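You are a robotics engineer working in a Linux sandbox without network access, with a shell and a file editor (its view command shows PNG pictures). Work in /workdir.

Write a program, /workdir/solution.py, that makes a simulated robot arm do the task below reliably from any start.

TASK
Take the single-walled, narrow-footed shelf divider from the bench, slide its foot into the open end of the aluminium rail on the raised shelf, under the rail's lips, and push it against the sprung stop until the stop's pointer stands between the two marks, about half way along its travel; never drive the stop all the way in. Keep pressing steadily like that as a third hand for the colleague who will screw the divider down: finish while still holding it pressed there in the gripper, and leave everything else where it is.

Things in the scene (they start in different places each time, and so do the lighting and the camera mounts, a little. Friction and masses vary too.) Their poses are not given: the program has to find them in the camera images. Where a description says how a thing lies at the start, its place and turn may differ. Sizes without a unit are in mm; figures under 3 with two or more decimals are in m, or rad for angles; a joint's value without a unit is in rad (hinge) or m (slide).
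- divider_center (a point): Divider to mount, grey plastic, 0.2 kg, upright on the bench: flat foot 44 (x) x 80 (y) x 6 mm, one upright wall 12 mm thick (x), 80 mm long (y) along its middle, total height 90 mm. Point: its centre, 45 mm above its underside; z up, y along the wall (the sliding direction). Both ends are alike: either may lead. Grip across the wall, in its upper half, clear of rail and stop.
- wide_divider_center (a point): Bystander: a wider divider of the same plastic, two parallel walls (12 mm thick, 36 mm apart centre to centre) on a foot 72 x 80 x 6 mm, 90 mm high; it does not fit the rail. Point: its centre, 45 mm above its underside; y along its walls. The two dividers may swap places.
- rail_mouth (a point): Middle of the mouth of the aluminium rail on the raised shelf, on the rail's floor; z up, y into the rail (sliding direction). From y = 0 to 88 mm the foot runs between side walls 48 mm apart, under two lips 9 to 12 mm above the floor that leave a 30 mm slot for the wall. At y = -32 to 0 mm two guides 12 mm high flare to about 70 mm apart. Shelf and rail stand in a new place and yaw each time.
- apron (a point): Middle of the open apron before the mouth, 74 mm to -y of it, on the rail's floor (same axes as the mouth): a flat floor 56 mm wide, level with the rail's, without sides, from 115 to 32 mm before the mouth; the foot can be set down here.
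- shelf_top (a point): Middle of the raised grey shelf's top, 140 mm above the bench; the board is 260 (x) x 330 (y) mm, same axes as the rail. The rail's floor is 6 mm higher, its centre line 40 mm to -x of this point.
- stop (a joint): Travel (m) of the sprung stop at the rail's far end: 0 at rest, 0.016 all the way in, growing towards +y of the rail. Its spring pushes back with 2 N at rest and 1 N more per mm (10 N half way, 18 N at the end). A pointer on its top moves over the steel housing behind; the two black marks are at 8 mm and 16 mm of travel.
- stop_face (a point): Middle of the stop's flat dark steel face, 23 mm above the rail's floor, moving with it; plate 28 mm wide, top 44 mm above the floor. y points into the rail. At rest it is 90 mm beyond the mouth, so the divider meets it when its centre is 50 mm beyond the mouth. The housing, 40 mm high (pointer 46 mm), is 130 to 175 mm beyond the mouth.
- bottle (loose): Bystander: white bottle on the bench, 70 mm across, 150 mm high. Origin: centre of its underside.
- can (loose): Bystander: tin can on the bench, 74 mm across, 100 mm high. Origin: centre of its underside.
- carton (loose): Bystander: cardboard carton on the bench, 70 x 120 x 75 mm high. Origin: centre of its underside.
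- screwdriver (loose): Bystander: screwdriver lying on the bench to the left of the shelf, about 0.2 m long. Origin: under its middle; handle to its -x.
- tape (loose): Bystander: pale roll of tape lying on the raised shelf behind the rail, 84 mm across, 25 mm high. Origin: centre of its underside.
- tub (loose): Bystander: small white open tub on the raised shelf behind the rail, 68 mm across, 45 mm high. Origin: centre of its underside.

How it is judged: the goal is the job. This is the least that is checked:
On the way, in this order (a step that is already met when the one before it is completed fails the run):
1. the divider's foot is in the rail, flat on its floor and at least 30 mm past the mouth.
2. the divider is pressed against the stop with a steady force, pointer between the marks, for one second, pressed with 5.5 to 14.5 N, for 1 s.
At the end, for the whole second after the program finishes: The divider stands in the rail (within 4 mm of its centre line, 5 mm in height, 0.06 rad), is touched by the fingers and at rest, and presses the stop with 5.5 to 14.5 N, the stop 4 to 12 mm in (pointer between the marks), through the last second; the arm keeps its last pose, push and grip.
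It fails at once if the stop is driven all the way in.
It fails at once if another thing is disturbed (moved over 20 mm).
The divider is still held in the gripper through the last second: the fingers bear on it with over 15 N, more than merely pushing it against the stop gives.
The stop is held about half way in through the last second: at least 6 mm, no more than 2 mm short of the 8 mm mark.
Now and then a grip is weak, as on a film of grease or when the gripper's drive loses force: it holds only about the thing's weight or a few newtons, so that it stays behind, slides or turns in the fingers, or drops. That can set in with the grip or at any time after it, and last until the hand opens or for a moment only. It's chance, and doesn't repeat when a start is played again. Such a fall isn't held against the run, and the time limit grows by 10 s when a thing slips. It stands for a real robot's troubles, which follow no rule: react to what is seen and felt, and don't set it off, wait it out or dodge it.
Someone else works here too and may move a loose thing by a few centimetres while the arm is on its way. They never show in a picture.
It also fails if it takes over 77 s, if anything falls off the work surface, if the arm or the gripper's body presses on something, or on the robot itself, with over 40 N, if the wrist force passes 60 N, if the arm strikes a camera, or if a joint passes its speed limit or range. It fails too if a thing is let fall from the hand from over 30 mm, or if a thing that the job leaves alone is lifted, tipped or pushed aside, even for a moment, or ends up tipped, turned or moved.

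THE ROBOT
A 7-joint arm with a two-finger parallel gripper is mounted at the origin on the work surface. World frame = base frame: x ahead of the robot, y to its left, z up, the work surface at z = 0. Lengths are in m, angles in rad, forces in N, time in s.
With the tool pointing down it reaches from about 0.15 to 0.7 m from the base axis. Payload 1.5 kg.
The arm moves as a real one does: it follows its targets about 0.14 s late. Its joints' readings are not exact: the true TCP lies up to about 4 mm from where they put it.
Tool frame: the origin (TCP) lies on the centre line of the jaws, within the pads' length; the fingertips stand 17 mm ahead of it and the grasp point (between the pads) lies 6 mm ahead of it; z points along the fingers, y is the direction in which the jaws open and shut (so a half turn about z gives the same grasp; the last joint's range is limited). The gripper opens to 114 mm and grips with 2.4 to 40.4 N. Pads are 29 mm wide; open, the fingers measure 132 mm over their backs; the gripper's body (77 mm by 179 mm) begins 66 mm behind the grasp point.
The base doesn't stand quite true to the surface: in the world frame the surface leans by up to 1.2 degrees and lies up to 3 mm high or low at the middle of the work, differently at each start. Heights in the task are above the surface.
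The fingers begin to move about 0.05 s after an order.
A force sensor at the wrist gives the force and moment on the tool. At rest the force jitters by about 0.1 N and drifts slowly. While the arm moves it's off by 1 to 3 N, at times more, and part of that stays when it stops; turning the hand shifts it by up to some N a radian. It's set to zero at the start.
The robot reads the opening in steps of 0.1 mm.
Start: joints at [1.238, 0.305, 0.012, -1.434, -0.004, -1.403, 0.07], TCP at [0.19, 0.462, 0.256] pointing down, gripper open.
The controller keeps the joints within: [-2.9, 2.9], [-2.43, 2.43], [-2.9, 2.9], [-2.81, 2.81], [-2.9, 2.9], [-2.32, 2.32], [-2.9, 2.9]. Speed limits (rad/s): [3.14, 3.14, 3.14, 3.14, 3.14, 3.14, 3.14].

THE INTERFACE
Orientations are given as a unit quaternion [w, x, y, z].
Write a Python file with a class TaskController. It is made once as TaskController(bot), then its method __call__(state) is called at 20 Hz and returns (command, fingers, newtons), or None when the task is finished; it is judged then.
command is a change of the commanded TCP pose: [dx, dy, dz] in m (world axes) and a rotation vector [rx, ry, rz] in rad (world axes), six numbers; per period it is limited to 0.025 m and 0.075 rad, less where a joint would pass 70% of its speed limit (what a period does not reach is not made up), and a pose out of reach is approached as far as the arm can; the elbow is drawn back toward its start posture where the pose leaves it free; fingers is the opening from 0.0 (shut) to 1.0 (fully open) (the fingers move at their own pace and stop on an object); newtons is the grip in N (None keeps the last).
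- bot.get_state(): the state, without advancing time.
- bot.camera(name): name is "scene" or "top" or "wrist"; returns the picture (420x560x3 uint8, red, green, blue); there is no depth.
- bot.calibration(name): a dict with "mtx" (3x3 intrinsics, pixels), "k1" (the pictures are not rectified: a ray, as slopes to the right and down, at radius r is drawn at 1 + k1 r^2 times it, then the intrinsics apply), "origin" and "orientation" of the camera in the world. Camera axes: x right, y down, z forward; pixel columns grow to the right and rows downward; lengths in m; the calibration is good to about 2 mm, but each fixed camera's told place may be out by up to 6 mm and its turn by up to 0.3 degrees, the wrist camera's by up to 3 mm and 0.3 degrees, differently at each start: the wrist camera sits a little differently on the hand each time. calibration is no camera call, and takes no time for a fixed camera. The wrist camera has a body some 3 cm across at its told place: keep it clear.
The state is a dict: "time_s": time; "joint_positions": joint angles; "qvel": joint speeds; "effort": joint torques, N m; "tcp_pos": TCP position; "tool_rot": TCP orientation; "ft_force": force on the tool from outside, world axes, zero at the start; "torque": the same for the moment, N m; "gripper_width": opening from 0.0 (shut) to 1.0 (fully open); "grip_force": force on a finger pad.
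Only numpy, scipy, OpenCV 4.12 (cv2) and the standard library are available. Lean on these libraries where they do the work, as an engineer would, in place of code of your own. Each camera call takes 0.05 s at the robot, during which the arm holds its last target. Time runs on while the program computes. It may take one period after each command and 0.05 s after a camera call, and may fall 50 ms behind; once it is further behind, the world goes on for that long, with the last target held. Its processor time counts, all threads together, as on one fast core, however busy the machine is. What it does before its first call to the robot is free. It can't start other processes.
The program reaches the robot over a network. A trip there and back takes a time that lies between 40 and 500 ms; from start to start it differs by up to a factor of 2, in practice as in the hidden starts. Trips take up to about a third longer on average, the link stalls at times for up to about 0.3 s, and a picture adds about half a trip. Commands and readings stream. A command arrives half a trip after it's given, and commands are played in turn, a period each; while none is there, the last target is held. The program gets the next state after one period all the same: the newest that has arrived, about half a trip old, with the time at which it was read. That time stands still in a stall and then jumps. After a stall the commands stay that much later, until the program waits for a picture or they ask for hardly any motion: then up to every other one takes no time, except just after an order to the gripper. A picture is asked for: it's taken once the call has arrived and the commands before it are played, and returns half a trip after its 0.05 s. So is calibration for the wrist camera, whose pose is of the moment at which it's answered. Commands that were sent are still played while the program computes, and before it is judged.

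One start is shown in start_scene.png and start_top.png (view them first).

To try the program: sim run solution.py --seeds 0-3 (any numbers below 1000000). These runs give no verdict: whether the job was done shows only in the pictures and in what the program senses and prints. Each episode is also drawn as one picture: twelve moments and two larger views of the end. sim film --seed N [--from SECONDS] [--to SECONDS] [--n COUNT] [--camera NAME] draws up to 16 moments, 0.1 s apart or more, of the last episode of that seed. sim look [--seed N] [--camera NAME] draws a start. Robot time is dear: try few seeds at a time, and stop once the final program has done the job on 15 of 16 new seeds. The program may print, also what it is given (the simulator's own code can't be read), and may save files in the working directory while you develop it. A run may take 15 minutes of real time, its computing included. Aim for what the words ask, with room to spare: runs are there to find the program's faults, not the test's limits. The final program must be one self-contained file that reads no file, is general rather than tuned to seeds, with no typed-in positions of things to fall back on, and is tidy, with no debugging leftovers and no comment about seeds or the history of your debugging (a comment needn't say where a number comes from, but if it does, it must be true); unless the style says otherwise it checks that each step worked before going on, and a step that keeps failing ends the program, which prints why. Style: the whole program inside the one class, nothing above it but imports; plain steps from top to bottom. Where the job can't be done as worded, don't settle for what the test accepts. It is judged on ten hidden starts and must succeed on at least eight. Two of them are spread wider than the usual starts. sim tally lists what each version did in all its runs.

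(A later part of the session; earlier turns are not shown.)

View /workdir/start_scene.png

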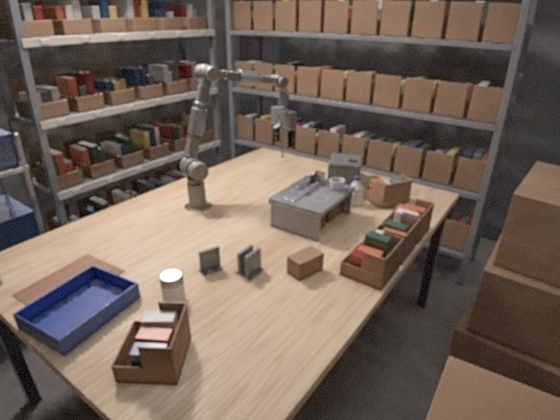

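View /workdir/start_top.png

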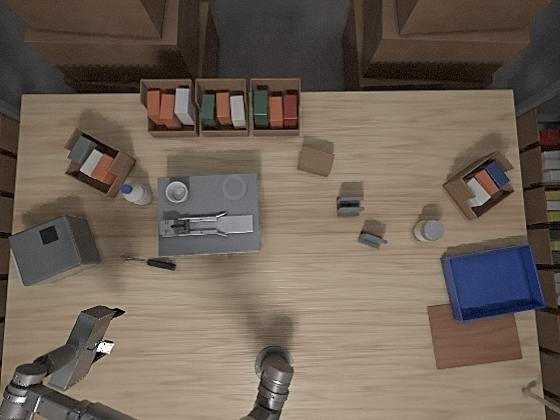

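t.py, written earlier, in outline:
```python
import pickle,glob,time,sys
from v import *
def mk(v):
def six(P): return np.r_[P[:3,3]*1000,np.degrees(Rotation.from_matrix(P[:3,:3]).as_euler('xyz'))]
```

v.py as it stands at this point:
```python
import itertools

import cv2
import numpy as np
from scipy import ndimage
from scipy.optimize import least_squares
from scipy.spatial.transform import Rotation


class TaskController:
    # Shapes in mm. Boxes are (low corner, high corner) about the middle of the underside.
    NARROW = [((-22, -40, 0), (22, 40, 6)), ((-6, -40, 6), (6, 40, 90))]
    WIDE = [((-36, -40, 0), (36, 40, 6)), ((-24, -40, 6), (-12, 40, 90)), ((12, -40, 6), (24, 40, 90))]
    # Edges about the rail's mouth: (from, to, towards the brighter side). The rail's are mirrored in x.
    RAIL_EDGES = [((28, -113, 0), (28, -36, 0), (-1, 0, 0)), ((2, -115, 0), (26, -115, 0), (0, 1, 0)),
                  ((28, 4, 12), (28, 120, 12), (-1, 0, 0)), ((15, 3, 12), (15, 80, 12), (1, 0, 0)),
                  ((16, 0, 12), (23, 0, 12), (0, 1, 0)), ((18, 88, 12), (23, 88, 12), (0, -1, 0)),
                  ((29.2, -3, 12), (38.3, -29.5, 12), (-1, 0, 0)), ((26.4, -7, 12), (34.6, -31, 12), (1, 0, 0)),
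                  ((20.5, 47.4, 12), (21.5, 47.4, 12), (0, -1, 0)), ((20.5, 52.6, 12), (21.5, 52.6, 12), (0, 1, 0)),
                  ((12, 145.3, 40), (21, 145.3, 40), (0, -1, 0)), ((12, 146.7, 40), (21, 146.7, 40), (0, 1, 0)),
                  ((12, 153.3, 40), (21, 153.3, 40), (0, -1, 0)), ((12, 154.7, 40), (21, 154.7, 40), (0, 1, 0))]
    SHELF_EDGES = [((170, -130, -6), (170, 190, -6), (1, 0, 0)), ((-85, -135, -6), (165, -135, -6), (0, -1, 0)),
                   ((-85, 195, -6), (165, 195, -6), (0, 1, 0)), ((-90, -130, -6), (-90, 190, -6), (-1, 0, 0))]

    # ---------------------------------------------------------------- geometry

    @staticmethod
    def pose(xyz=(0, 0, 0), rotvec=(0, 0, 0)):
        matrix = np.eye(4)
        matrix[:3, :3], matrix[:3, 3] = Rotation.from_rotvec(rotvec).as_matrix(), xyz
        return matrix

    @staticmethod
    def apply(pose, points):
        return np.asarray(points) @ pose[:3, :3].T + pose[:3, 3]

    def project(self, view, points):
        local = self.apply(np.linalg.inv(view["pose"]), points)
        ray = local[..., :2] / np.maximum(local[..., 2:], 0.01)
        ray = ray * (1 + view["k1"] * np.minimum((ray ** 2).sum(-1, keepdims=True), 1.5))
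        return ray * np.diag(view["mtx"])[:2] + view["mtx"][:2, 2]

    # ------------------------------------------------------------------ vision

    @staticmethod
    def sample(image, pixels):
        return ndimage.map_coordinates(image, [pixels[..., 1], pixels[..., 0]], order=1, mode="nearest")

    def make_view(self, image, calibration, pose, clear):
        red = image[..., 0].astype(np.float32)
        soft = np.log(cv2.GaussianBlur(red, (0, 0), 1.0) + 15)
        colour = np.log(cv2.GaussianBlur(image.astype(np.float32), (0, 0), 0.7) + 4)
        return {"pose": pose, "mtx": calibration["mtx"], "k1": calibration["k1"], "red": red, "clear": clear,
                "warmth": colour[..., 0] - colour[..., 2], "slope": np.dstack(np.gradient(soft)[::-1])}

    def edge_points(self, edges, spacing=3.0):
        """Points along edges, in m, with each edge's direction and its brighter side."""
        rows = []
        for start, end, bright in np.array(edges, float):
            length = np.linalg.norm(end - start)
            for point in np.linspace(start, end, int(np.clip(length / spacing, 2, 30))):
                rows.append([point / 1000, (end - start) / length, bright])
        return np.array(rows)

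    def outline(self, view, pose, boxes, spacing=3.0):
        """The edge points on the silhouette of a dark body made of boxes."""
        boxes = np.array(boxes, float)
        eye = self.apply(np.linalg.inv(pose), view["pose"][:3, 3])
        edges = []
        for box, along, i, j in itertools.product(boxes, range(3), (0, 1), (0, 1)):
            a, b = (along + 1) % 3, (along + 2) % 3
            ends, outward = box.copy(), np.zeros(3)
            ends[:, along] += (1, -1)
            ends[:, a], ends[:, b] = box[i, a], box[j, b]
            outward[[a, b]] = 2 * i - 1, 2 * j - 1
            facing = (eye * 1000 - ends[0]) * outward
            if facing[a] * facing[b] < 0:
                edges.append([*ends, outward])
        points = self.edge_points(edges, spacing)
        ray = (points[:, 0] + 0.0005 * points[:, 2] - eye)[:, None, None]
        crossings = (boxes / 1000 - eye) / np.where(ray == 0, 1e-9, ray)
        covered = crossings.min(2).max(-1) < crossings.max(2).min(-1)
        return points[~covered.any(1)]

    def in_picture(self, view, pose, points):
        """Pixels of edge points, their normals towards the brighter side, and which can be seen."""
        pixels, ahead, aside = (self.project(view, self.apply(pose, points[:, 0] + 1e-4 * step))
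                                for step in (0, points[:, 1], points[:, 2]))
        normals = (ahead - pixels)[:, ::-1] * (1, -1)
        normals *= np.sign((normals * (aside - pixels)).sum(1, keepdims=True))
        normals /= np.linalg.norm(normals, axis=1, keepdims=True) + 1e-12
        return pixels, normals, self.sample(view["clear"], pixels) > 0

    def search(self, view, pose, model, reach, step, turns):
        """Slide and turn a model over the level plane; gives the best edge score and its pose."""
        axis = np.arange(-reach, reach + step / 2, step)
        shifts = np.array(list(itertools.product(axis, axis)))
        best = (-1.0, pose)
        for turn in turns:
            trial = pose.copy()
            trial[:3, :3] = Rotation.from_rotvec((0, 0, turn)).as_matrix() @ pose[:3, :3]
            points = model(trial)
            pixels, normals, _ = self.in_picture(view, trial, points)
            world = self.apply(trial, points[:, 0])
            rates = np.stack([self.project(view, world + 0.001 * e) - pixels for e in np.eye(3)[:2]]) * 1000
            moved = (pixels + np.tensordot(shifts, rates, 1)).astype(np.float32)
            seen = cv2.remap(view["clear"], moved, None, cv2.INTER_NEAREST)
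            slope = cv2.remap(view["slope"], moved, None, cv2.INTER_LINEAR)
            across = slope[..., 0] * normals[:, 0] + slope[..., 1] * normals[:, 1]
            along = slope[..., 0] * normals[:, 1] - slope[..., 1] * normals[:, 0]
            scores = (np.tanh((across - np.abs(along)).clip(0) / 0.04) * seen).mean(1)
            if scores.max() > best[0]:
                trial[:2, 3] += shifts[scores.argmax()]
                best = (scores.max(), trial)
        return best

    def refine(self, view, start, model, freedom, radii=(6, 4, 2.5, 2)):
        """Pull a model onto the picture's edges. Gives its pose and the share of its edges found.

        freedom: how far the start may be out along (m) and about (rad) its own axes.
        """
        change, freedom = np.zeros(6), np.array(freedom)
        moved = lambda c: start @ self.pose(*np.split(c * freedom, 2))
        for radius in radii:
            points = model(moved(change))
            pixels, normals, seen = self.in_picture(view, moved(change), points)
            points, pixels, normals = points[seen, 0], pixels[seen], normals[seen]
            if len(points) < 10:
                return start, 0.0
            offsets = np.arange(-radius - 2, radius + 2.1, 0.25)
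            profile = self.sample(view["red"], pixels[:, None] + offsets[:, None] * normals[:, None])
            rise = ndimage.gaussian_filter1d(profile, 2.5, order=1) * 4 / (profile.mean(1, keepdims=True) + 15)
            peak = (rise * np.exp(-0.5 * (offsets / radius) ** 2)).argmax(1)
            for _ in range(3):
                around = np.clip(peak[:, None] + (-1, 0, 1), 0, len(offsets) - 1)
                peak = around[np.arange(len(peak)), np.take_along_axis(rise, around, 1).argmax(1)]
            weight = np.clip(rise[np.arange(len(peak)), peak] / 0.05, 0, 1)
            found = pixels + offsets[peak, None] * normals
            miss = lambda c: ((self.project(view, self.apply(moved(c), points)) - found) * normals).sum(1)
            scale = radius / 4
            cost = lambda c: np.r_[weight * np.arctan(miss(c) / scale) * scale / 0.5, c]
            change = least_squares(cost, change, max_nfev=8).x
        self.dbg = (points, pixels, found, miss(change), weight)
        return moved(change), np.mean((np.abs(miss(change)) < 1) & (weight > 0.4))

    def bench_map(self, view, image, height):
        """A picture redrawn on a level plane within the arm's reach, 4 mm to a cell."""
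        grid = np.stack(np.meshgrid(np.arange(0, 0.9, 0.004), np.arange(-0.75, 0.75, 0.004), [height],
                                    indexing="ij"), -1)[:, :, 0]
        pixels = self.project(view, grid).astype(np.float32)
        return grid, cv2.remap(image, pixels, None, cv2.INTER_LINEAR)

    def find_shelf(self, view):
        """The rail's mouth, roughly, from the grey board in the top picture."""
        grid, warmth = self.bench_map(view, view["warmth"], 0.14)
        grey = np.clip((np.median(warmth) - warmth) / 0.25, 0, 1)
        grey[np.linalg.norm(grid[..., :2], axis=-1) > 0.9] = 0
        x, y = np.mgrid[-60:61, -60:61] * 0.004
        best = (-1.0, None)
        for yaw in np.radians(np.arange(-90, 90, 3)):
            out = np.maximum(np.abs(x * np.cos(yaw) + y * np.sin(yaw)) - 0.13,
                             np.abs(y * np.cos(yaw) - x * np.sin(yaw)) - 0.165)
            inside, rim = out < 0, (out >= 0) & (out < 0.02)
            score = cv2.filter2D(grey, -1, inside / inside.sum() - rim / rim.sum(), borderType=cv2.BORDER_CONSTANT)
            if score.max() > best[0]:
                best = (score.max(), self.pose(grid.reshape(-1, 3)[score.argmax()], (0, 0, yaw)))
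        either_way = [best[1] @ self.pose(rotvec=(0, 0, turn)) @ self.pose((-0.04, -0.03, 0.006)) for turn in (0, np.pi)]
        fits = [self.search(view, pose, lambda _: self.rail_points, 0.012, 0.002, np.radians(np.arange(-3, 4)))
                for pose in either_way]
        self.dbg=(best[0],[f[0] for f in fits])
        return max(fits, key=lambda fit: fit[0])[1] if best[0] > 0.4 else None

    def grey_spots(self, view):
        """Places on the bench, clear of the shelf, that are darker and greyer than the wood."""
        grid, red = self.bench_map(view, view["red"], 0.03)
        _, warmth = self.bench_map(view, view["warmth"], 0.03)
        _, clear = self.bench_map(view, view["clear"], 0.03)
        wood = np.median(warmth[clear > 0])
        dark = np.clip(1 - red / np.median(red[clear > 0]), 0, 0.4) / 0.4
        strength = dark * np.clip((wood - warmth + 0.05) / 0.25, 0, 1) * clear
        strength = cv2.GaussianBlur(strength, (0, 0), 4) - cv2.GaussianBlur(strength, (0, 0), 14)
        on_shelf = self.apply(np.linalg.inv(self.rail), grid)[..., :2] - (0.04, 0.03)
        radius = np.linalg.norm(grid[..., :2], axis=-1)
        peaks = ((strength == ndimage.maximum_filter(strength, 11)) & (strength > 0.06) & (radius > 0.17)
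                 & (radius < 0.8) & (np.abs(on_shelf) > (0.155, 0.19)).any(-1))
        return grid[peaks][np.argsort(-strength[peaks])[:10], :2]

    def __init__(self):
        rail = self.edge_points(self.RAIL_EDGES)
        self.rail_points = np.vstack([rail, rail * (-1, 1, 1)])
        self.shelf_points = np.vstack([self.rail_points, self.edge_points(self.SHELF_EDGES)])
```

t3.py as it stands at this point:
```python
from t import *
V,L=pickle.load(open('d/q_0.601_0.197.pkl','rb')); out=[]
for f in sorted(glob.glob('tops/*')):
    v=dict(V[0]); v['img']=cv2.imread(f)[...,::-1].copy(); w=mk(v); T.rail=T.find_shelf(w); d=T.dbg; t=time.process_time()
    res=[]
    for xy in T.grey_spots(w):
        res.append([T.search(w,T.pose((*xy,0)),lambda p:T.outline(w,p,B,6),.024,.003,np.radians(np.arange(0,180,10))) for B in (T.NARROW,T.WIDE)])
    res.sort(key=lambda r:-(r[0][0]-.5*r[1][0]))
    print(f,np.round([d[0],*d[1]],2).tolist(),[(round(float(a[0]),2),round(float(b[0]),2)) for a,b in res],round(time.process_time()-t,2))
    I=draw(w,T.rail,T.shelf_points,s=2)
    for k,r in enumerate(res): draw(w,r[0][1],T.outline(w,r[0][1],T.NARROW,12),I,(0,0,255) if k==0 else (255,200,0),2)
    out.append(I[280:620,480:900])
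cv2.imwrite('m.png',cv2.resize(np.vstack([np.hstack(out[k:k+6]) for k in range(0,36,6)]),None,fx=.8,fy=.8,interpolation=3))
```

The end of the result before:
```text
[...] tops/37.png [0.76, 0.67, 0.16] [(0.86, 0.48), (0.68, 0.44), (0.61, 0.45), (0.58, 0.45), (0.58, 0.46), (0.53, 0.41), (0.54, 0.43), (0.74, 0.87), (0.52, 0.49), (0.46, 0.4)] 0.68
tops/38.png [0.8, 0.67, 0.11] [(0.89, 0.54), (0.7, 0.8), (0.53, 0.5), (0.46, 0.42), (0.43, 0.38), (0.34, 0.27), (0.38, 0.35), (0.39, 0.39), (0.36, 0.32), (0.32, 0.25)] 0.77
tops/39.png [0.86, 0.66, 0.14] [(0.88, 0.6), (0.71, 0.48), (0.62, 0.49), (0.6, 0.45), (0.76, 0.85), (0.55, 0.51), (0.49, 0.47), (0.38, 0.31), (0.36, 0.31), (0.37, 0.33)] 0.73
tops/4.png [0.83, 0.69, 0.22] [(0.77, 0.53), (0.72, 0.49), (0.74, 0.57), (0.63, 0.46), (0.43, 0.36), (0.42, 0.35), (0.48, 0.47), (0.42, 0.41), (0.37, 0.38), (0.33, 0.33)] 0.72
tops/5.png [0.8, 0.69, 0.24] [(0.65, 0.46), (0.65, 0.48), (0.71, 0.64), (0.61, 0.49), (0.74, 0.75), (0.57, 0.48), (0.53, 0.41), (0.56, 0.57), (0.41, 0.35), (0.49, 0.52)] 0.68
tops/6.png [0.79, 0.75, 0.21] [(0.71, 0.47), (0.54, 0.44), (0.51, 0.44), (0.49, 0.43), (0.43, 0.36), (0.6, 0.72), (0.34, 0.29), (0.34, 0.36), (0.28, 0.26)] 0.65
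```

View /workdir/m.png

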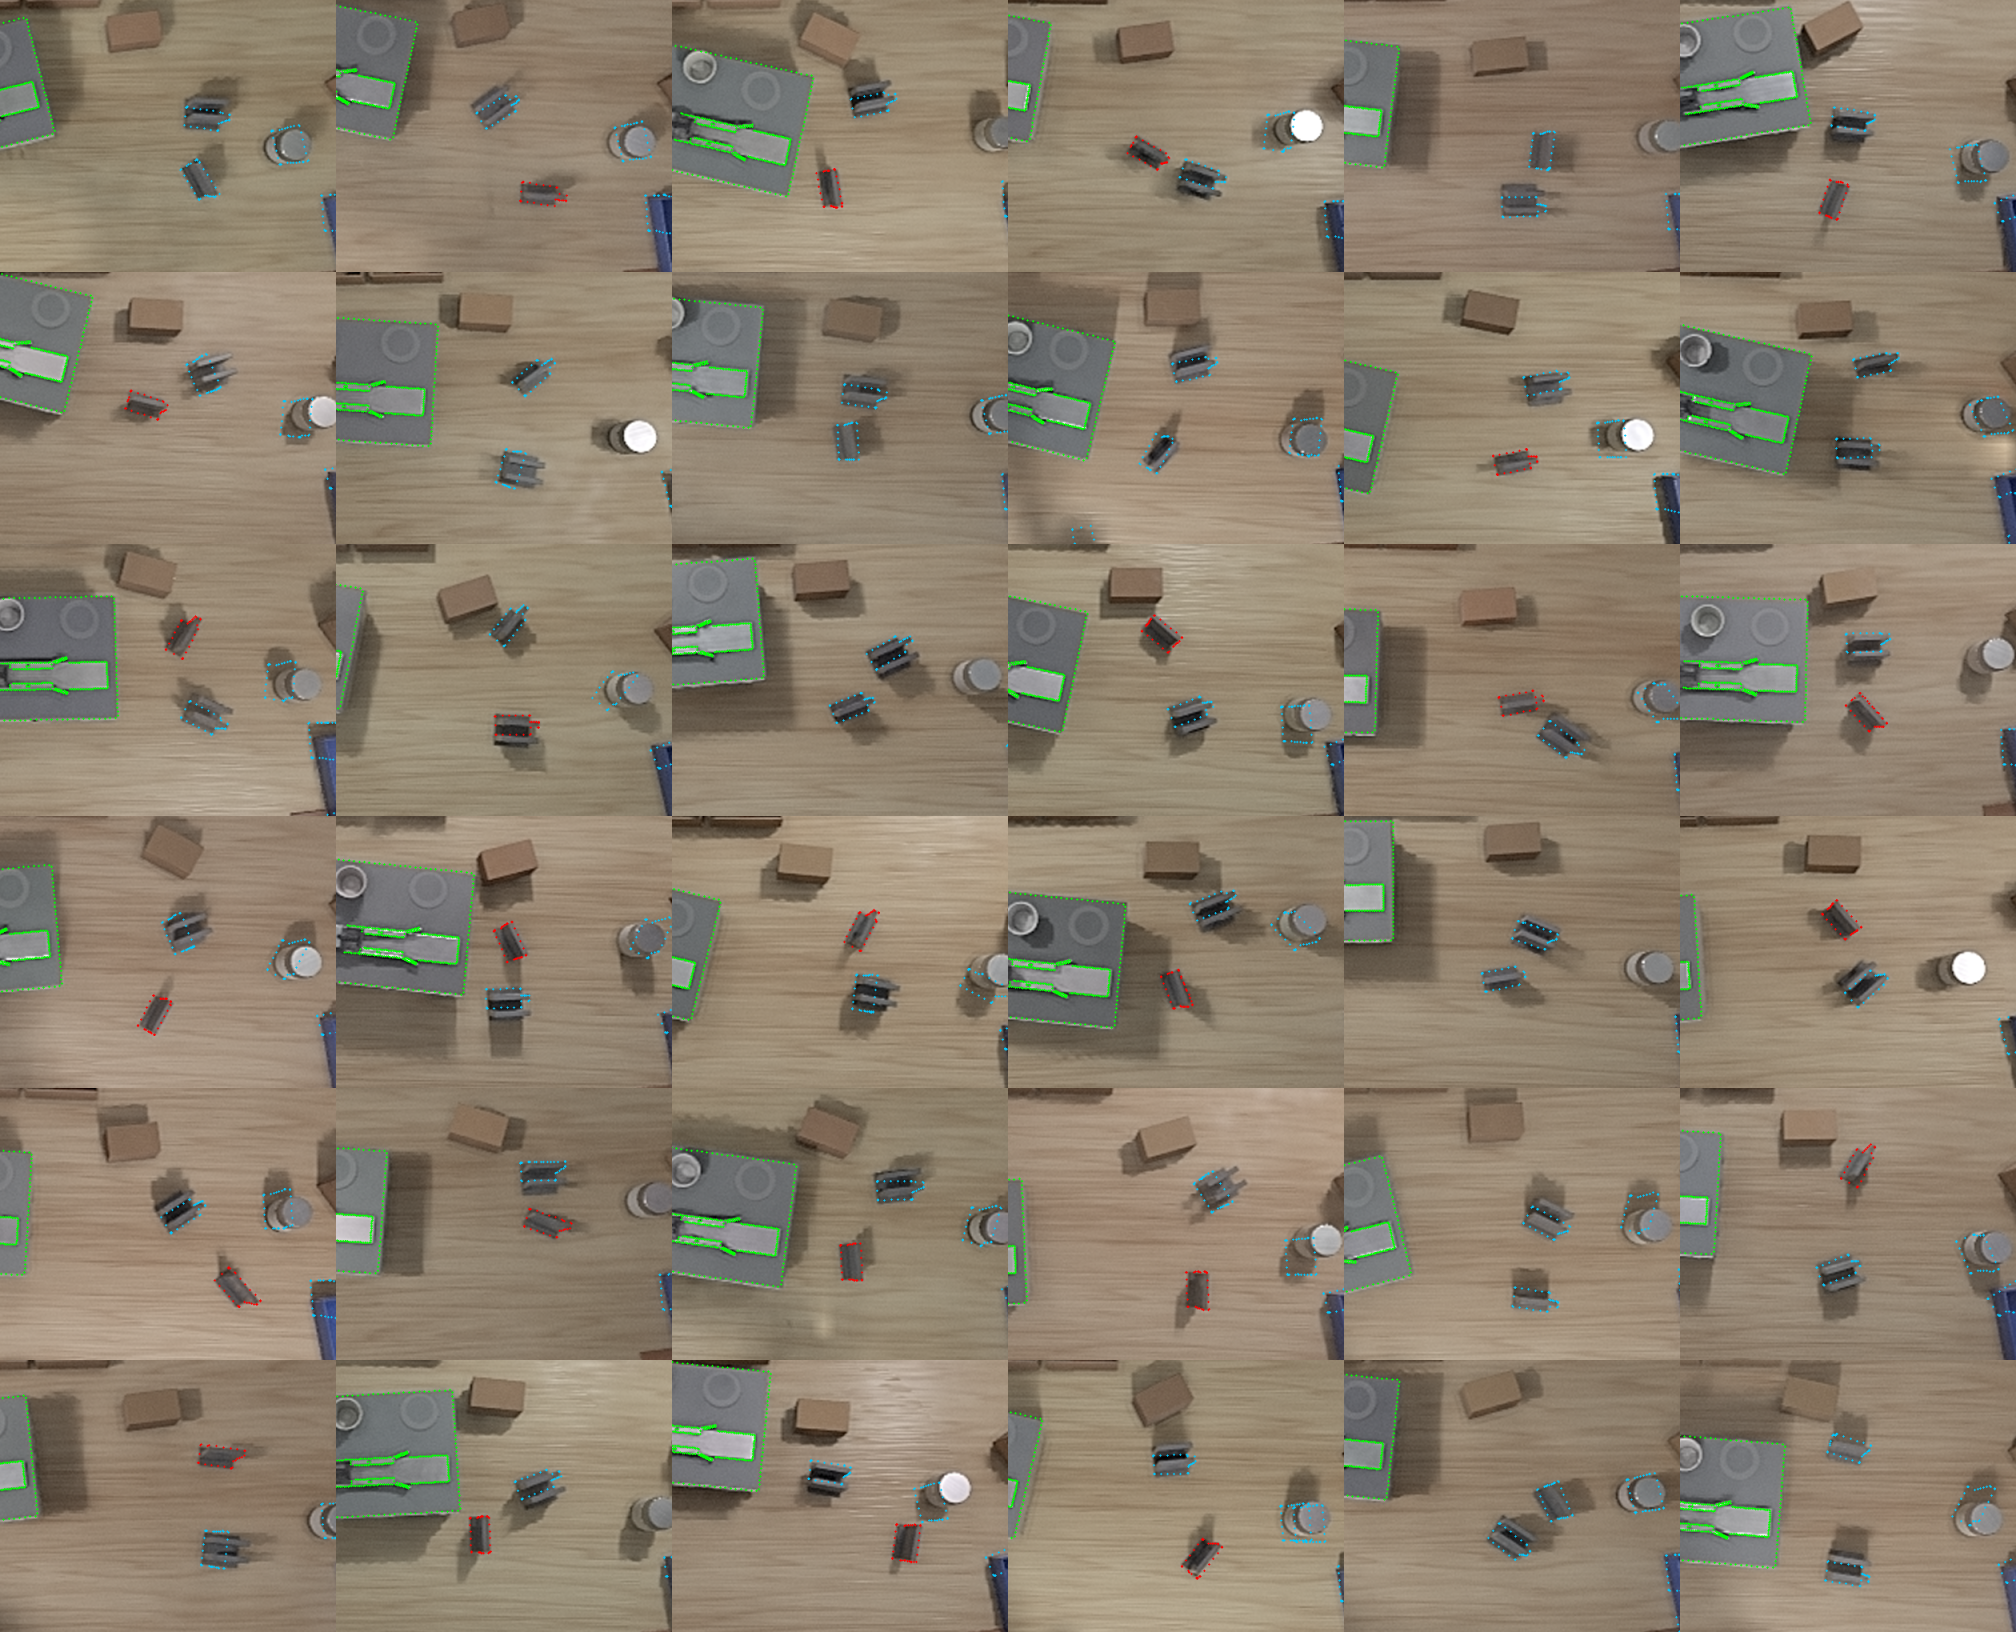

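```bash
cd /workdir; python3 - <<'E'
s=open('v.py').read()
for a,b in [('145.3','146.3'),('146.7','147.7'),('153.3','154.3'),('154.7','155.7'),('29.2, -3','29.9, -3'),('38.3,','39.1,'),('26.4,','27.1,'),('34.6,','35.3,')]: s=s.replace(a,b)
i=s.index("    def grey_spots"); j=s.index("    def __init__")
s=s[:i]+'''    def greyness(self, view):
        """Per pixel, 0 to 1: darker and greyer than the wood of the bench."""
        warmth, red = view["warmth"], view["red"]
        wood = (view["clear"] > 0) & (warmth > 0.2) & (warmth < 0.6)
        dark = np.clip((0.95 - red / np.median(red[wood])) / 0.3, 0, 1)
        return dark * np.clip((np.median(warmth[wood]) + 0.1 - warmth) / 0.25, 0, 1) * view["clear"]

    def grey_spots(self, view, grey):
        """Places on the bench, clear of the shelf, where a grey thing of a divider's size may be."""
        grid, strength = self.bench_map(view, grey, 0.03)
        on_shelf = self.apply(np.linalg.inv(self.rail), grid)[..., :2] - (0.04, 0.03)
        strength[(np.abs(on_shelf) < (0.145, 0.18)).all(-1)] = 0
        strength = cv2.GaussianBlur(strength, (0, 0), 5) - cv2.GaussianBlur(strength, (0, 0), 14)
        radius = np.linalg.norm(grid[..., :2], axis=-1)
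        peaks = (strength == ndimage.maximum_filter(strength, 11)) & (strength > 0.08) & (radius > 0.17) & (radius < 0.78)
        return grid[peaks][np.argsort(-strength[peaks])[:8], :2]

    def filling(self, view, grey, pose, boxes):
        """How much greyer the picture is inside a body's silhouette than just outside it."""
        mask = np.zeros(grey.shape, np.uint8)
        for box in boxes:
            corners = self.apply(pose, np.array(list(itertools.product(*zip(*box)))) / 1000)
            cv2.fillConvexPoly(mask, cv2.convexHull(self.project(view, corners).round().astype(np.int32)), 1)
        width = int(np.sqrt(mask.sum()) / 6) * 2 + 3
        rim = cv2.dilate(mask, np.ones((width, width), np.uint8)) - mask
        return cv2.mean(grey, mask)[0] - cv2.mean(grey, rim)[0]

    def candidates(self, view):
        grey = self.greyness(view); res=[]
        for xy in self.grey_spots(view, grey):
            r=[]
            for B in (self.NARROW,self.WIDE):
                sc,p=self.search(view,self.pose((*xy,0)),lambda p:self.outline(view,p,B,6),.024,.003,np.radians(np.arange(0,180,10)))
                r.append((sc,p,self.filling(view,grey,p,B)))
            res.append(r)
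        return res

'''+s[j:]
open('v.py','w').write(s)
E
python3 t.py
cat > t3.py <<'E'
from t import *
V,L=pickle.load(open('d/q_0.601_0.197.pkl','rb')); out=[]
key=lambda r:-(r[0][0]+r[0][2]-.5*(r[1][0]+r[1][2]))
fmt=lambda res:' | '.join('%.2f %.2f %.2f %.2f'%(a[0],a[2],b[0],b[2]) for a,b in res[:4])
for f in sorted(glob.glob('tops/*')):
    v=dict(V[0]); v['img']=cv2.imread(f)[...,::-1].copy(); w=mk(v); T.rail=T.find_shelf(w); d=T.dbg; t=time.process_time()
    res=sorted(T.candidates(w),key=key)
    print(f,fmt(res),round(time.process_time()-t,2))
    I=draw(w,T.rail,T.shelf_points,s=2)
    for k,r in enumerate(res): draw(w,r[0][1],T.outline(w,r[0][1],T.NARROW,12),I,(0,0,255) if k==0 else (255,200,0),2)
    out.append(I[280:620,480:900])
cv2.imwrite('m.png',cv2.resize(np.vstack([np.hstack(out[k:k+6]) for k in range(0,36,6)]),None,fx=.6,fy=.6,interpolation=3))
out=[]
for f in sorted(glob.glob('d/q_*')):
    V,L=pickle.load(open(f,'rb')); T.rail=T.find_shelf(mk(V[0]))
    for v in V[7:10]:
        w=mk(v); res=sorted(T.candidates(w),key=key); print(fmt(res))
        p,q=T.refine(w,res[0][0][1],lambda p:T.outline(w,p,T.NARROW),[.01,.01,.005,.01,.01,.1]); print(six(p),q)
        out.append(draw(w,p,T.outline(w,p,T.NARROW)))
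cv2.imwrite('m2.png',np.vstack([np.hstack(out[k:k+3]) for k in range(0,9,3)]))
E
python3 t3.py
```

View /workdir/m.png

View /workdir/m2.png

```text
[419.6 211.9 146.    0.    0.    5. ] (np.float32(0.7785585), [np.float64(0.7014005162720263), np.float64(0.136059037487541)]) 0.2802041230000001
0.7331895139129283
[418.4 214.2 145.7   0.1  -0.9   5.4] 0.8746177370030581 0.12065071800000005
       [ 0.2  0.7 -0.   0.2  0.1  0.1  0.1 -0.1 -0.5 -0.3 -0.1 -0.4  0.4  0.8  0.1  0.9  0.  -0.1  0.1  0.4 -0.1 -0.4 -0.4 -0.1 -0.5  0.  -0.3 -0.7  3.8  1.3  nan  0.1]
[415.  210.9 143.9   0.1   0.5   5.1] 0.9178082191780822 0.04311799900000013
       [ 0.5  0.5  1.1  1.1  0.2  0.3  0.  -0.5  0.8  0.5 -0.  -0.4  0.2  0.8  0.   0.7 -0.  -0.   0.   0.   nan  nan  nan  nan  nan  nan  nan  nan  0.2  0.1  nan  0.2]
[417.5 213.4 145.4   0.1   0.5   5.4] 0.8465909090909091 0.037919884000000126
       [ nan  nan  nan  nan  0.   0.1 -0.   0.  -1.1 -1.2 -0.1 -0.1  0.5  1.1 -0.  -0.  -0.4 -0.4 -0.2 -0.4 -0.2 -0.2  0.2 -0.3 -0.2  0.1 -0.  -0.1  nan  nan  nan  2.1]
[414.9 211.3 146.5  -0.1   0.4   5.2] 0.9121951219512195 0.037681434000000014
       [ 0.3  0.2  nan  nan  0.  -0.3 -0.  -0.5 -0.4 -0.5 -1.  -1.1  0.2  0.8 -0.1  1.  -0.5 -0.5  0.  -0.4  nan  nan  nan  nan  nan  nan  nan  nan  nan  nan  nan  1.9]
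[415.1 212.6 145.   -0.1   0.4   5.2] 0.7988826815642458 0.039963916000000044
       [-0.  -0.   0.2 -0.1 -0.  -0.2  0.  -0.5  0.8  0.2  nan  nan -0.   0.7 -0.3  1.   nan  nan  nan  nan  nan  nan  nan  nan  nan  nan  nan  nan  nan  1.6  nan  1.6]
[467.1  20.3 146.    0.    0.   -8. ] (np.float32(0.8149741), [np.float64(0.7577424010304803), np.float64(0.24205114078233728)]) 0.28541531900000017
0.7104423955854523
[466.2  21.7 144.3  -0.5   1.1  -6.4] 0.9512195121951219 0.11732570399999998
       [-0.3  0.   0.   0.   0.   0.2 -0.2 -0.  -0.7 -0.3 -0.1 -0.4 -0.   0.5 -0.1 -0.  -0.6 -0.7  0.2  0.1 -0.2  0.  -0.3 -0.1  0.   0.  -0.3 -0.3  0.1 -0.   nan  0.1]
[465.   18.9 145.   -0.2   0.8  -6.6] 0.9453924914675768 0.048520206000000066
       [ 0.  -0.  -0.  -0.   0.2  0.1  0.2 -0.  -0.3 -0.3 -0.1 -0.1  0.3  0.7 -0.1  0.1  0.   0.  -0.   0.4  nan  nan  nan  nan  nan  nan  nan  nan  0.  -0.2  nan  0.2]
[466.4  21.3 143.9  -0.3   0.8  -6.4] 0.9190751445086706 0.042326207999999976
       [ nan  nan  nan  nan  0.  -0.2 -0.2 -0.5  0.3  0.5 -0.4 -0.1  0.1  0.4 -0.3  0.1 -1.7 -1.8  0.3  0.4 -0.   0.1  0.   0.  -0.   0.5  0.  -0.1  nan  nan  nan  0.2]
[465.6  21.7 144.7  -0.2   0.7  -6.5] 0.9805825242718447 0.04031015699999996
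       [-0.3 -0.2  nan  nan  0.2 -0.1  0.  -0.3 -0.3 -0.1 -0.3 -0.3  0.2  0.5 -0.5 -0.  -1.  -0.5 -0.2  0.3  nan  nan  nan  nan  nan  nan  nan  nan  nan  nan  nan -0. ]
[465.5  19.8 145.2  -0.2   0.8  -6.8] 0.9664804469273743 0.03660559199999991
       [-0.2 -0.   0.4 -0.1  0.1  0.   0.1 -0.  -0.2 -0.   nan  nan  0.3  1.  -0.3  0.2  nan  nan  nan  nan  nan  nan  nan  nan  nan  nan  nan  nan  nan -0.   nan  0.2]
[571.1 160.3 146.    0.    0.   13. ] (np.float32(0.83537143), [np.float64(0.737138014113879), np.float64(0.29507981779798387)]) 0.2912682870000003
0.7246351297685251
[572.4 149.1 145.2  -0.3   1.1  13.8] 0.9548192771084337 0.12076342900000014
       [-0.  -0.  -0.   0.   0.2  0.1 -0.3 -0.2 -0.2 -0.   0.4  0.3  0.   0.5 -0.3  0.1 -0.5 -0.6  0.1  0.1 -0.2 -0.2 -0.5 -0.3 -0.2 -0.5 -0.3 -0.3  0.   1.2 -0.  -0. ]
[572.  147.  146.3   0.    0.8  13.7] 0.9288135593220339 0.046385453000000076
       [-0.1 -0.   0.2  0.2  0.2  0.2  0.  -0.2 -0.5 -0.2 -0.   0.1  0.   0.4 -0.3  0.2 -0.2 -0.3 -0.1 -0.   nan  nan  nan  nan  nan  nan  nan  nan  1.7  0.2  nan  0.2]
[573.  148.1 144.8  -0.2   0.9  13.7] 0.9453551912568307 0.03680199300000009
       [ nan  nan  nan  nan -0.  -0.2 -0.2 -0.5 -0.4  nan  1.3  0.2  nan  nan  nan  nan -0.7 -0.9 -0.5 -0.1 -0.  -0.2 -0.2 -0.1  0.3 -0.7 -0.5 -0.5  nan  nan  0.1 -0. ]
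[572.1 147.9 146.1  -0.    0.8  13.6] 0.9802955665024631 0.039709344999999896
       [-0.5 -0.3  nan  nan  0.   0.  -0.5 -0.5 -0.5  0.3 -0.1 -0.2  0.   0.3 -0.4 -0.1 -1.3 -1.3 -0.2  0.   nan  nan  nan  nan  nan  nan  nan  nan  nan  nan  nan  0.2]
[571.7 146.3 145.1  -0.    0.8  13.5] 0.9850746268656716 0.03780920400000021
       [-0.5 -0.3  0.3  0.5  0.2  0.   0.3 -0.  -0.4  0.1  nan  nan  0.2  0.7 -0.6  0.  -1.  -0.7 -0.8 -0.7  nan  nan  nan  nan  nan  nan  nan  nan  nan  0.2  nan  0. ]
tops/1.png 0.69 0.69 0.49 0.54 | 0.61 0.37 0.43 0.32 | 0.70 0.49 0.66 0.58 | 0.55 0.35 0.45 0.43 0.53
tops/10.png 0.69 0.62 0.54 0.41 | 0.63 0.37 0.41 0.21 | 0.57 0.45 0.46 0.44 | 0.56 0.34 0.47 0.36 0.51
tops/11.png 0.82 0.61 0.47 0.39 | 0.70 0.38 0.47 0.21 | 0.65 0.40 0.47 0.44 | 0.72 0.41 0.63 0.56 0.58
tops/12.png 0.87 0.74 0.60 0.50 | 0.75 0.33 0.44 0.19 | 0.49 0.40 0.41 0.38 | 0.72 0.49 0.80 0.66 0.57
tops/13.png 0.68 0.56 0.65 0.45 | 0.56 0.39 0.45 0.38 | 0.68 0.52 0.77 0.57 | 0.56 0.37 0.48 0.40 0.6
tops/14.png 0.80 0.65 0.49 0.39 | 0.74 0.44 0.48 0.22 | 0.64 0.37 0.48 0.45 | 0.52 0.32 0.46 0.33 0.52
tops/15.png 0.74 0.40 0.51 0.35 | 0.66 0.44 0.66 0.39 | 0.43 0.31 0.28 0.26 | 0.56 0.27 0.47 0.35 0.52
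tops/16.png 0.69 0.42 0.55 0.26 | 0.58 0.36 0.49 0.36 | 0.73 0.38 0.81 0.46 | 0.45 0.33 0.41 0.22 0.54
tops/17.png 0.64 0.26 0.41 0.12 | 0.68 0.43 0.74 0.38 | 0.60 0.36 0.47 0.39 | 0.62 0.40 0.55 0.46 0.58
tops/18.png 0.71 0.37 0.48 0.20 | 0.65 0.45 0.43 0.41 | 0.66 0.41 0.58 0.42 | 0.48 0.50 0.48 0.42 0.57
tops/19.png 0.80 0.58 0.53 0.33 | 0.72 0.46 0.77 0.52 | 0.59 0.40 0.51 0.41 | 0.48 0.43 0.41 0.37 0.56
tops/2.png 0.68 0.69 0.52 0.45 | 0.72 0.43 0.71 0.50 | 0.61 0.37 0.58 0.36 | 0.60 0.35 0.46 0.41 0.61
tops/20.png 0.74 0.47 0.53 0.35 | 0.69 0.35 0.50 0.19 | 0.55 0.34 0.43 0.29 | 0.70 0.24 0.69 0.34 0.63
tops/21.png 0.69 0.57 0.58 0.39 | 0.77 0.60 0.76 0.51 | 0.54 0.28 0.36 0.16 | 0.57 0.36 0.47 0.43 0.58
tops/22.png 0.80 0.68 0.69 0.43 | 0.69 0.33 0.45 0.14 | 0.79 0.60 0.84 0.65 | 0.40 0.43 0.40 0.35 0.59
tops/23.png 0.88 0.54 0.82 0.46 | 0.63 0.38 0.49 0.43 | 0.77 0.39 0.69 0.53 | 0.70 0.19 0.59 0.16 0.65
tops/24.png 0.70 0.54 0.49 0.33 | 0.73 0.52 0.60 0.68 | 0.60 0.38 0.48 0.28 | 0.49 0.36 0.43 0.28 0.61
tops/25.png 0.79 0.50 0.47 0.36 | 0.67 0.38 0.43 0.19 | 0.44 0.33 0.39 0.23 | 0.39 0.27 0.29 0.21 0.59
tops/26.png 0.77 0.60 0.44 0.33 | 0.70 0.38 0.43 0.20 | 0.60 0.31 0.49 0.34 | 0.73 0.37 0.74 0.46 0.57
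tops/27.png 0.83 0.65 0.53 0.38 | 0.70 0.46 0.46 0.30 | 0.71 0.45 0.74 0.51 | 0.50 0.37 0.55 0.37 0.59
tops/28.png 0.81 0.58 0.42 0.35 | 0.69 0.51 0.74 0.50 | 0.66 0.18 0.56 0.09 | 0.63 0.31 0.48 0.38 0.58
tops/29.png 0.75 0.62 0.53 0.43 | 0.74 0.51 0.74 0.53 | 0.56 0.29 0.37 0.17 | 0.51 0.44 0.43 0.46 0.59
tops/3.png 0.57 0.50 0.54 0.31 | 0.66 0.27 0.47 0.14 | 0.54 0.36 0.51 0.37 | 0.57 0.19 0.46 0.16 0.55
tops/30.png 0.87 0.60 0.61 0.46 | 0.64 0.30 0.47 0.21 | 0.79 0.40 0.81 0.54 | 0.45 0.39 0.33 0.32 0.55
tops/31.png 0.82 0.65 0.46 0.37 | 0.75 0.39 0.51 0.16 | 0.71 0.47 0.77 0.55 | 0.60 0.28 0.44 0.30 0.56
tops/32.png 0.69 0.68 0.42 0.42 | 0.54 0.34 0.42 0.15 | 0.55 0.50 0.51 0.41 | 0.79 0.49 0.70 0.71 0.55
tops/33.png 0.83 0.73 0.63 0.56 | 0.71 0.34 0.54 0.18 | 0.70 0.57 0.66 0.61 | 0.53 0.28 0.42 0.24 0.54
tops/34.png 0.90 0.48 0.58 0.33 | 0.44 0.32 0.33 0.11 | 0.72 0.37 0.75 0.40 | 0.61 0.22 0.43 0.21 0.56
tops/35.png 0.60 0.38 0.46 0.40 | 0.45 0.47 0.41 0.38 | 0.50 0.23 0.37 0.07 | 0.66 0.28 0.59 0.28 0.55
tops/36.png 0.68 0.32 0.48 0.19 | 0.67 0.29 0.52 0.30 | 0.73 0.34 0.61 0.42 | 0.37 0.33 0.34 0.23 0.52
tops/37.png 0.86 0.74 0.48 0.46 | 0.60 0.50 0.47 0.39 | 0.58 0.38 0.45 0.38 | 0.57 0.41 0.49 0.41 0.55
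tops/38.png 0.88 0.63 0.56 0.31 | 0.65 0.32 0.50 0.15 | 0.46 0.35 0.41 0.30 | 0.32 0.34 0.25 0.21 0.54
tops/39.png 0.88 0.67 0.61 0.41 | 0.71 0.29 0.47 0.15 | 0.57 0.33 0.51 0.35 | 0.56 0.26 0.49 0.29 0.58
tops/4.png 0.80 0.65 0.53 0.35 | 0.72 0.40 0.48 0.21 | 0.63 0.40 0.46 0.42 | 0.74 0.38 0.57 0.48 0.61
tops/5.png 0.74 0.62 0.75 0.42 | 0.65 0.31 0.46 0.18 | 0.69 0.43 0.65 0.39 | 0.65 0.37 0.49 0.41 0.58
tops/6.png 0.71 0.41 0.46 0.23 | 0.48 0.44 0.42 0.38 | 0.58 0.39 0.45 0.45 | 0.52 0.31 0.45 0.27 0.54
0.50 0.80 0.25 0.31 | 0.11 0.37 0.05 0.27 | 0.44 0.55 0.69 0.87 | 0.15 0.10 0.14 0.09
[ 367.8 -313.    -2.9   -0.1    0.2   88.4] 0.7954545454545454
0.18 0.69 0.11 0.68 | 0.39 0.52 0.66 0.83 | 0.10 0.07 0.06 0.05
[ 390.4 -293.     0.8    0.3    0.1  175.1] 0.5555555555555556
0.37 0.59 0.54 0.73 | 0.08 0.08 0.07 0.14
[ 595.7 -362.9    1.2   -0.6   -2.3   31.2] 0.5714285714285714
0.64 0.76 0.41 0.40 | 0.33 0.67 0.21 0.53 | 0.31 -0.06 0.21 0.09
[ 415.9 -266.   -11.8   -0.7    0.3   97.7] 0.7327586206896551
0.55 0.82 0.31 0.47 | 0.21 0.58 0.13 0.10 | 0.23 0.23 0.19 0.21
[ 433.5 -261.7   -2.6    1.5   -0.3   97.4] 0.7083333333333334
0.45 0.83 0.27 0.44
[ 433.6 -261.8   -2.4    1.     0.1   97.1] 0.7933884297520661
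0.58 0.74 0.33 0.46 | 0.44 0.58 0.43 0.81 | 0.19 0.37 0.13 0.37 | 0.08 0.05 0.03 0.04
[ 410.  -324.1   -1.7    1.2   -0.2  117. ] 0.6694915254237288
0.54 0.77 0.28 0.35 | 0.32 0.65 0.32 0.79
[ 409.3 -323.1   -2.3    0.9   -0.4  117. ] 0.8173913043478261
0.41 0.73 0.23 0.37 | 0.19 0.67 0.13 0.78
[ 409.7 -322.9   -1.4    0.6   -0.7  117.2] 0.8421052631578947
```

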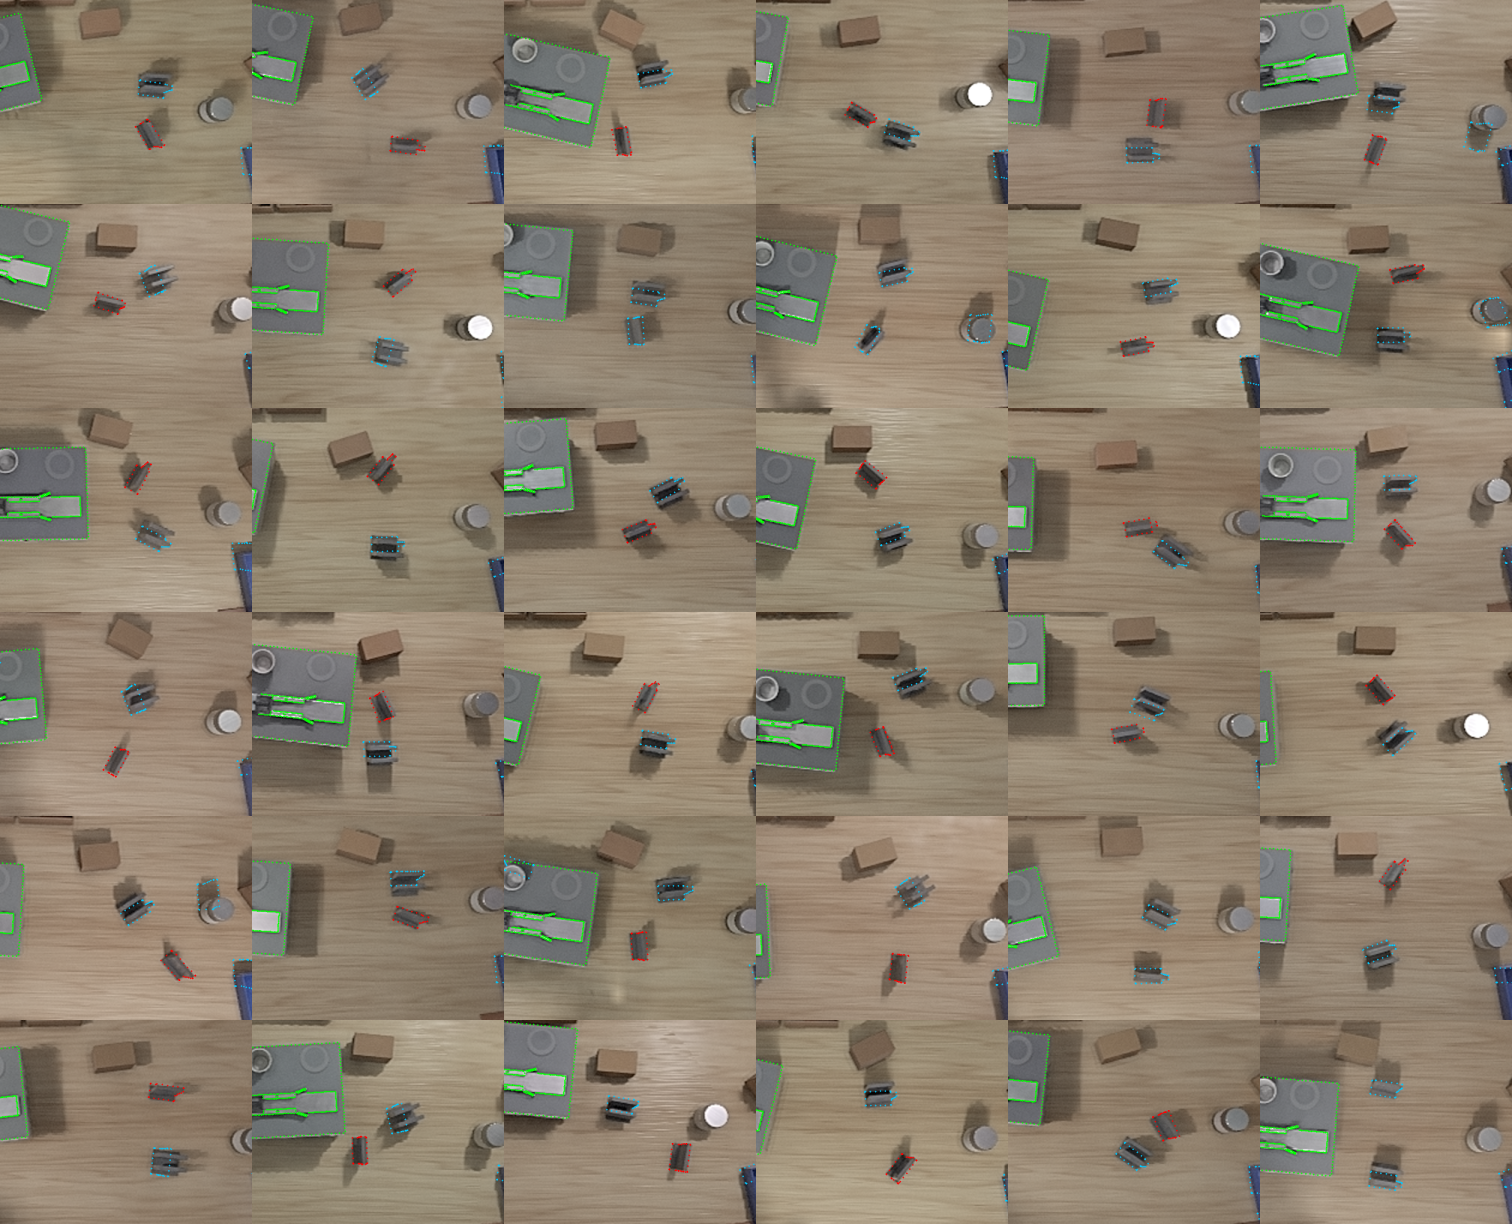

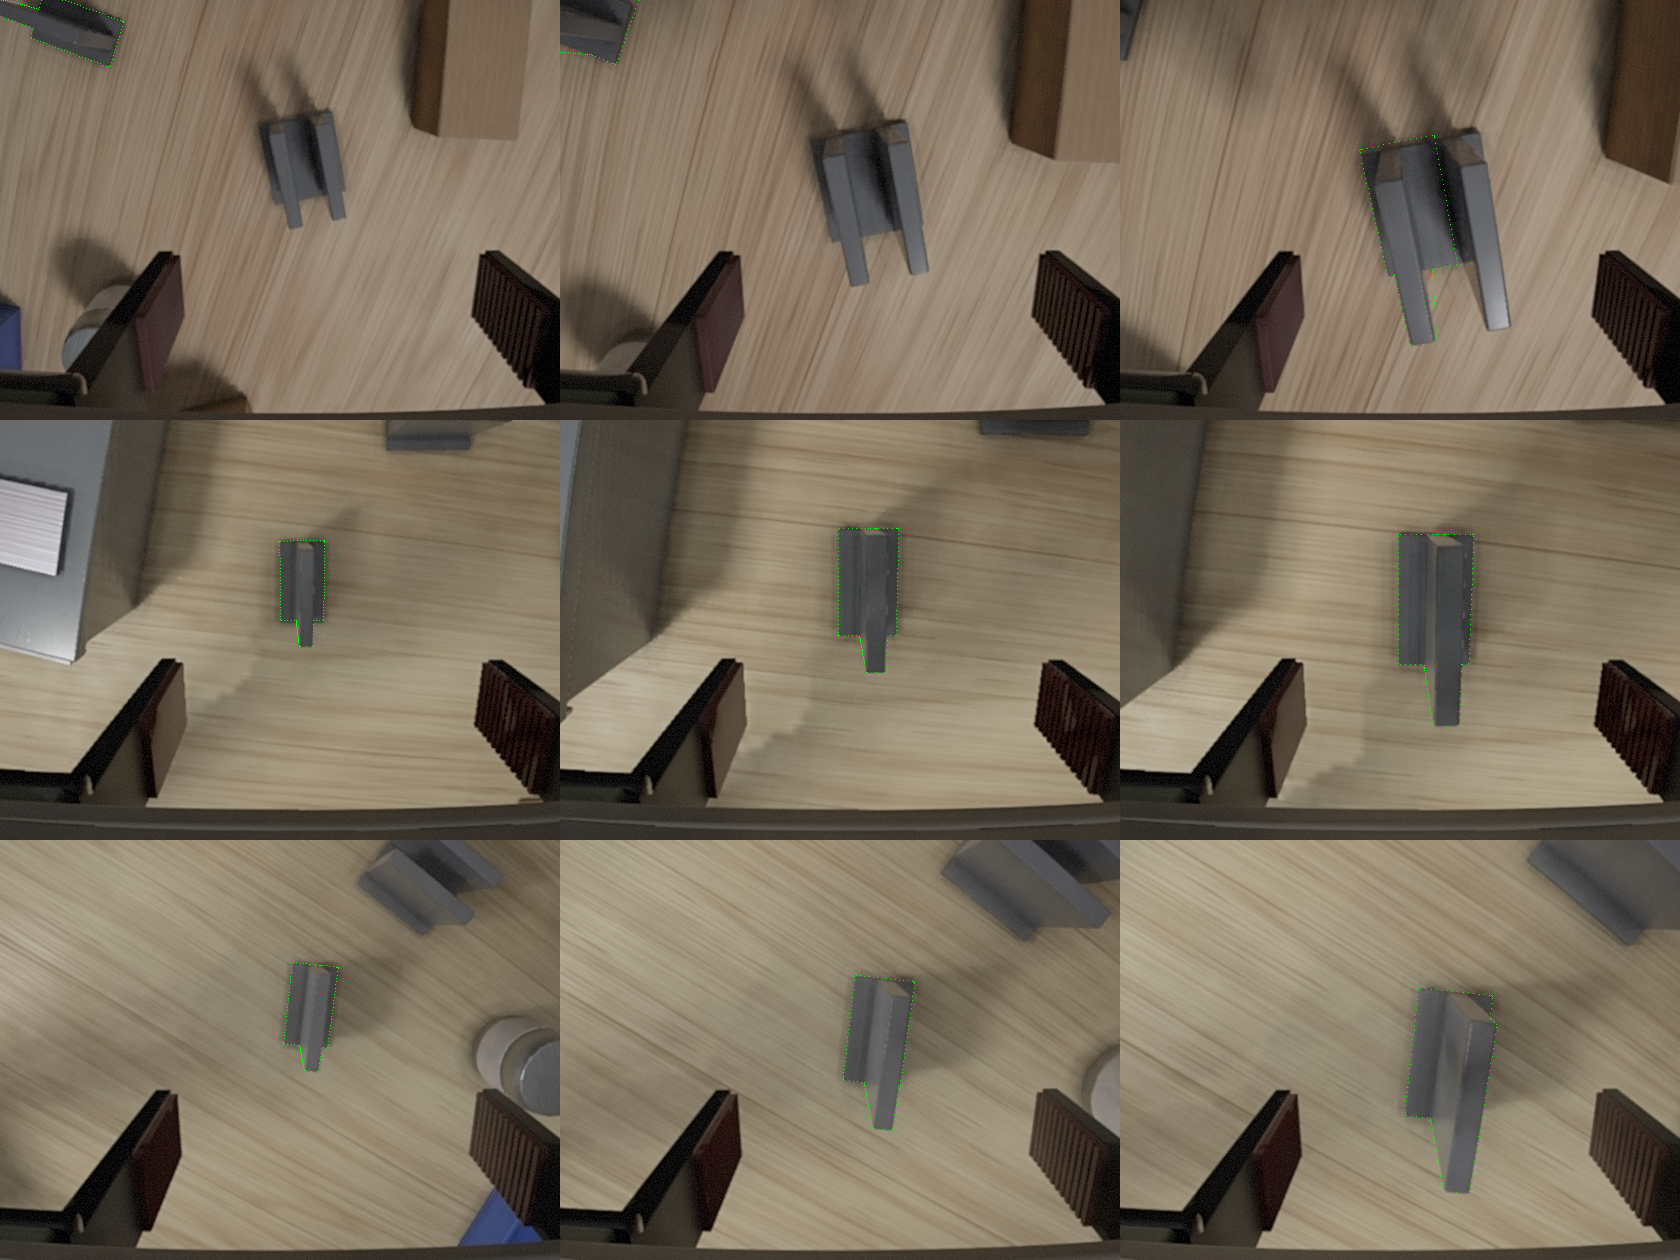

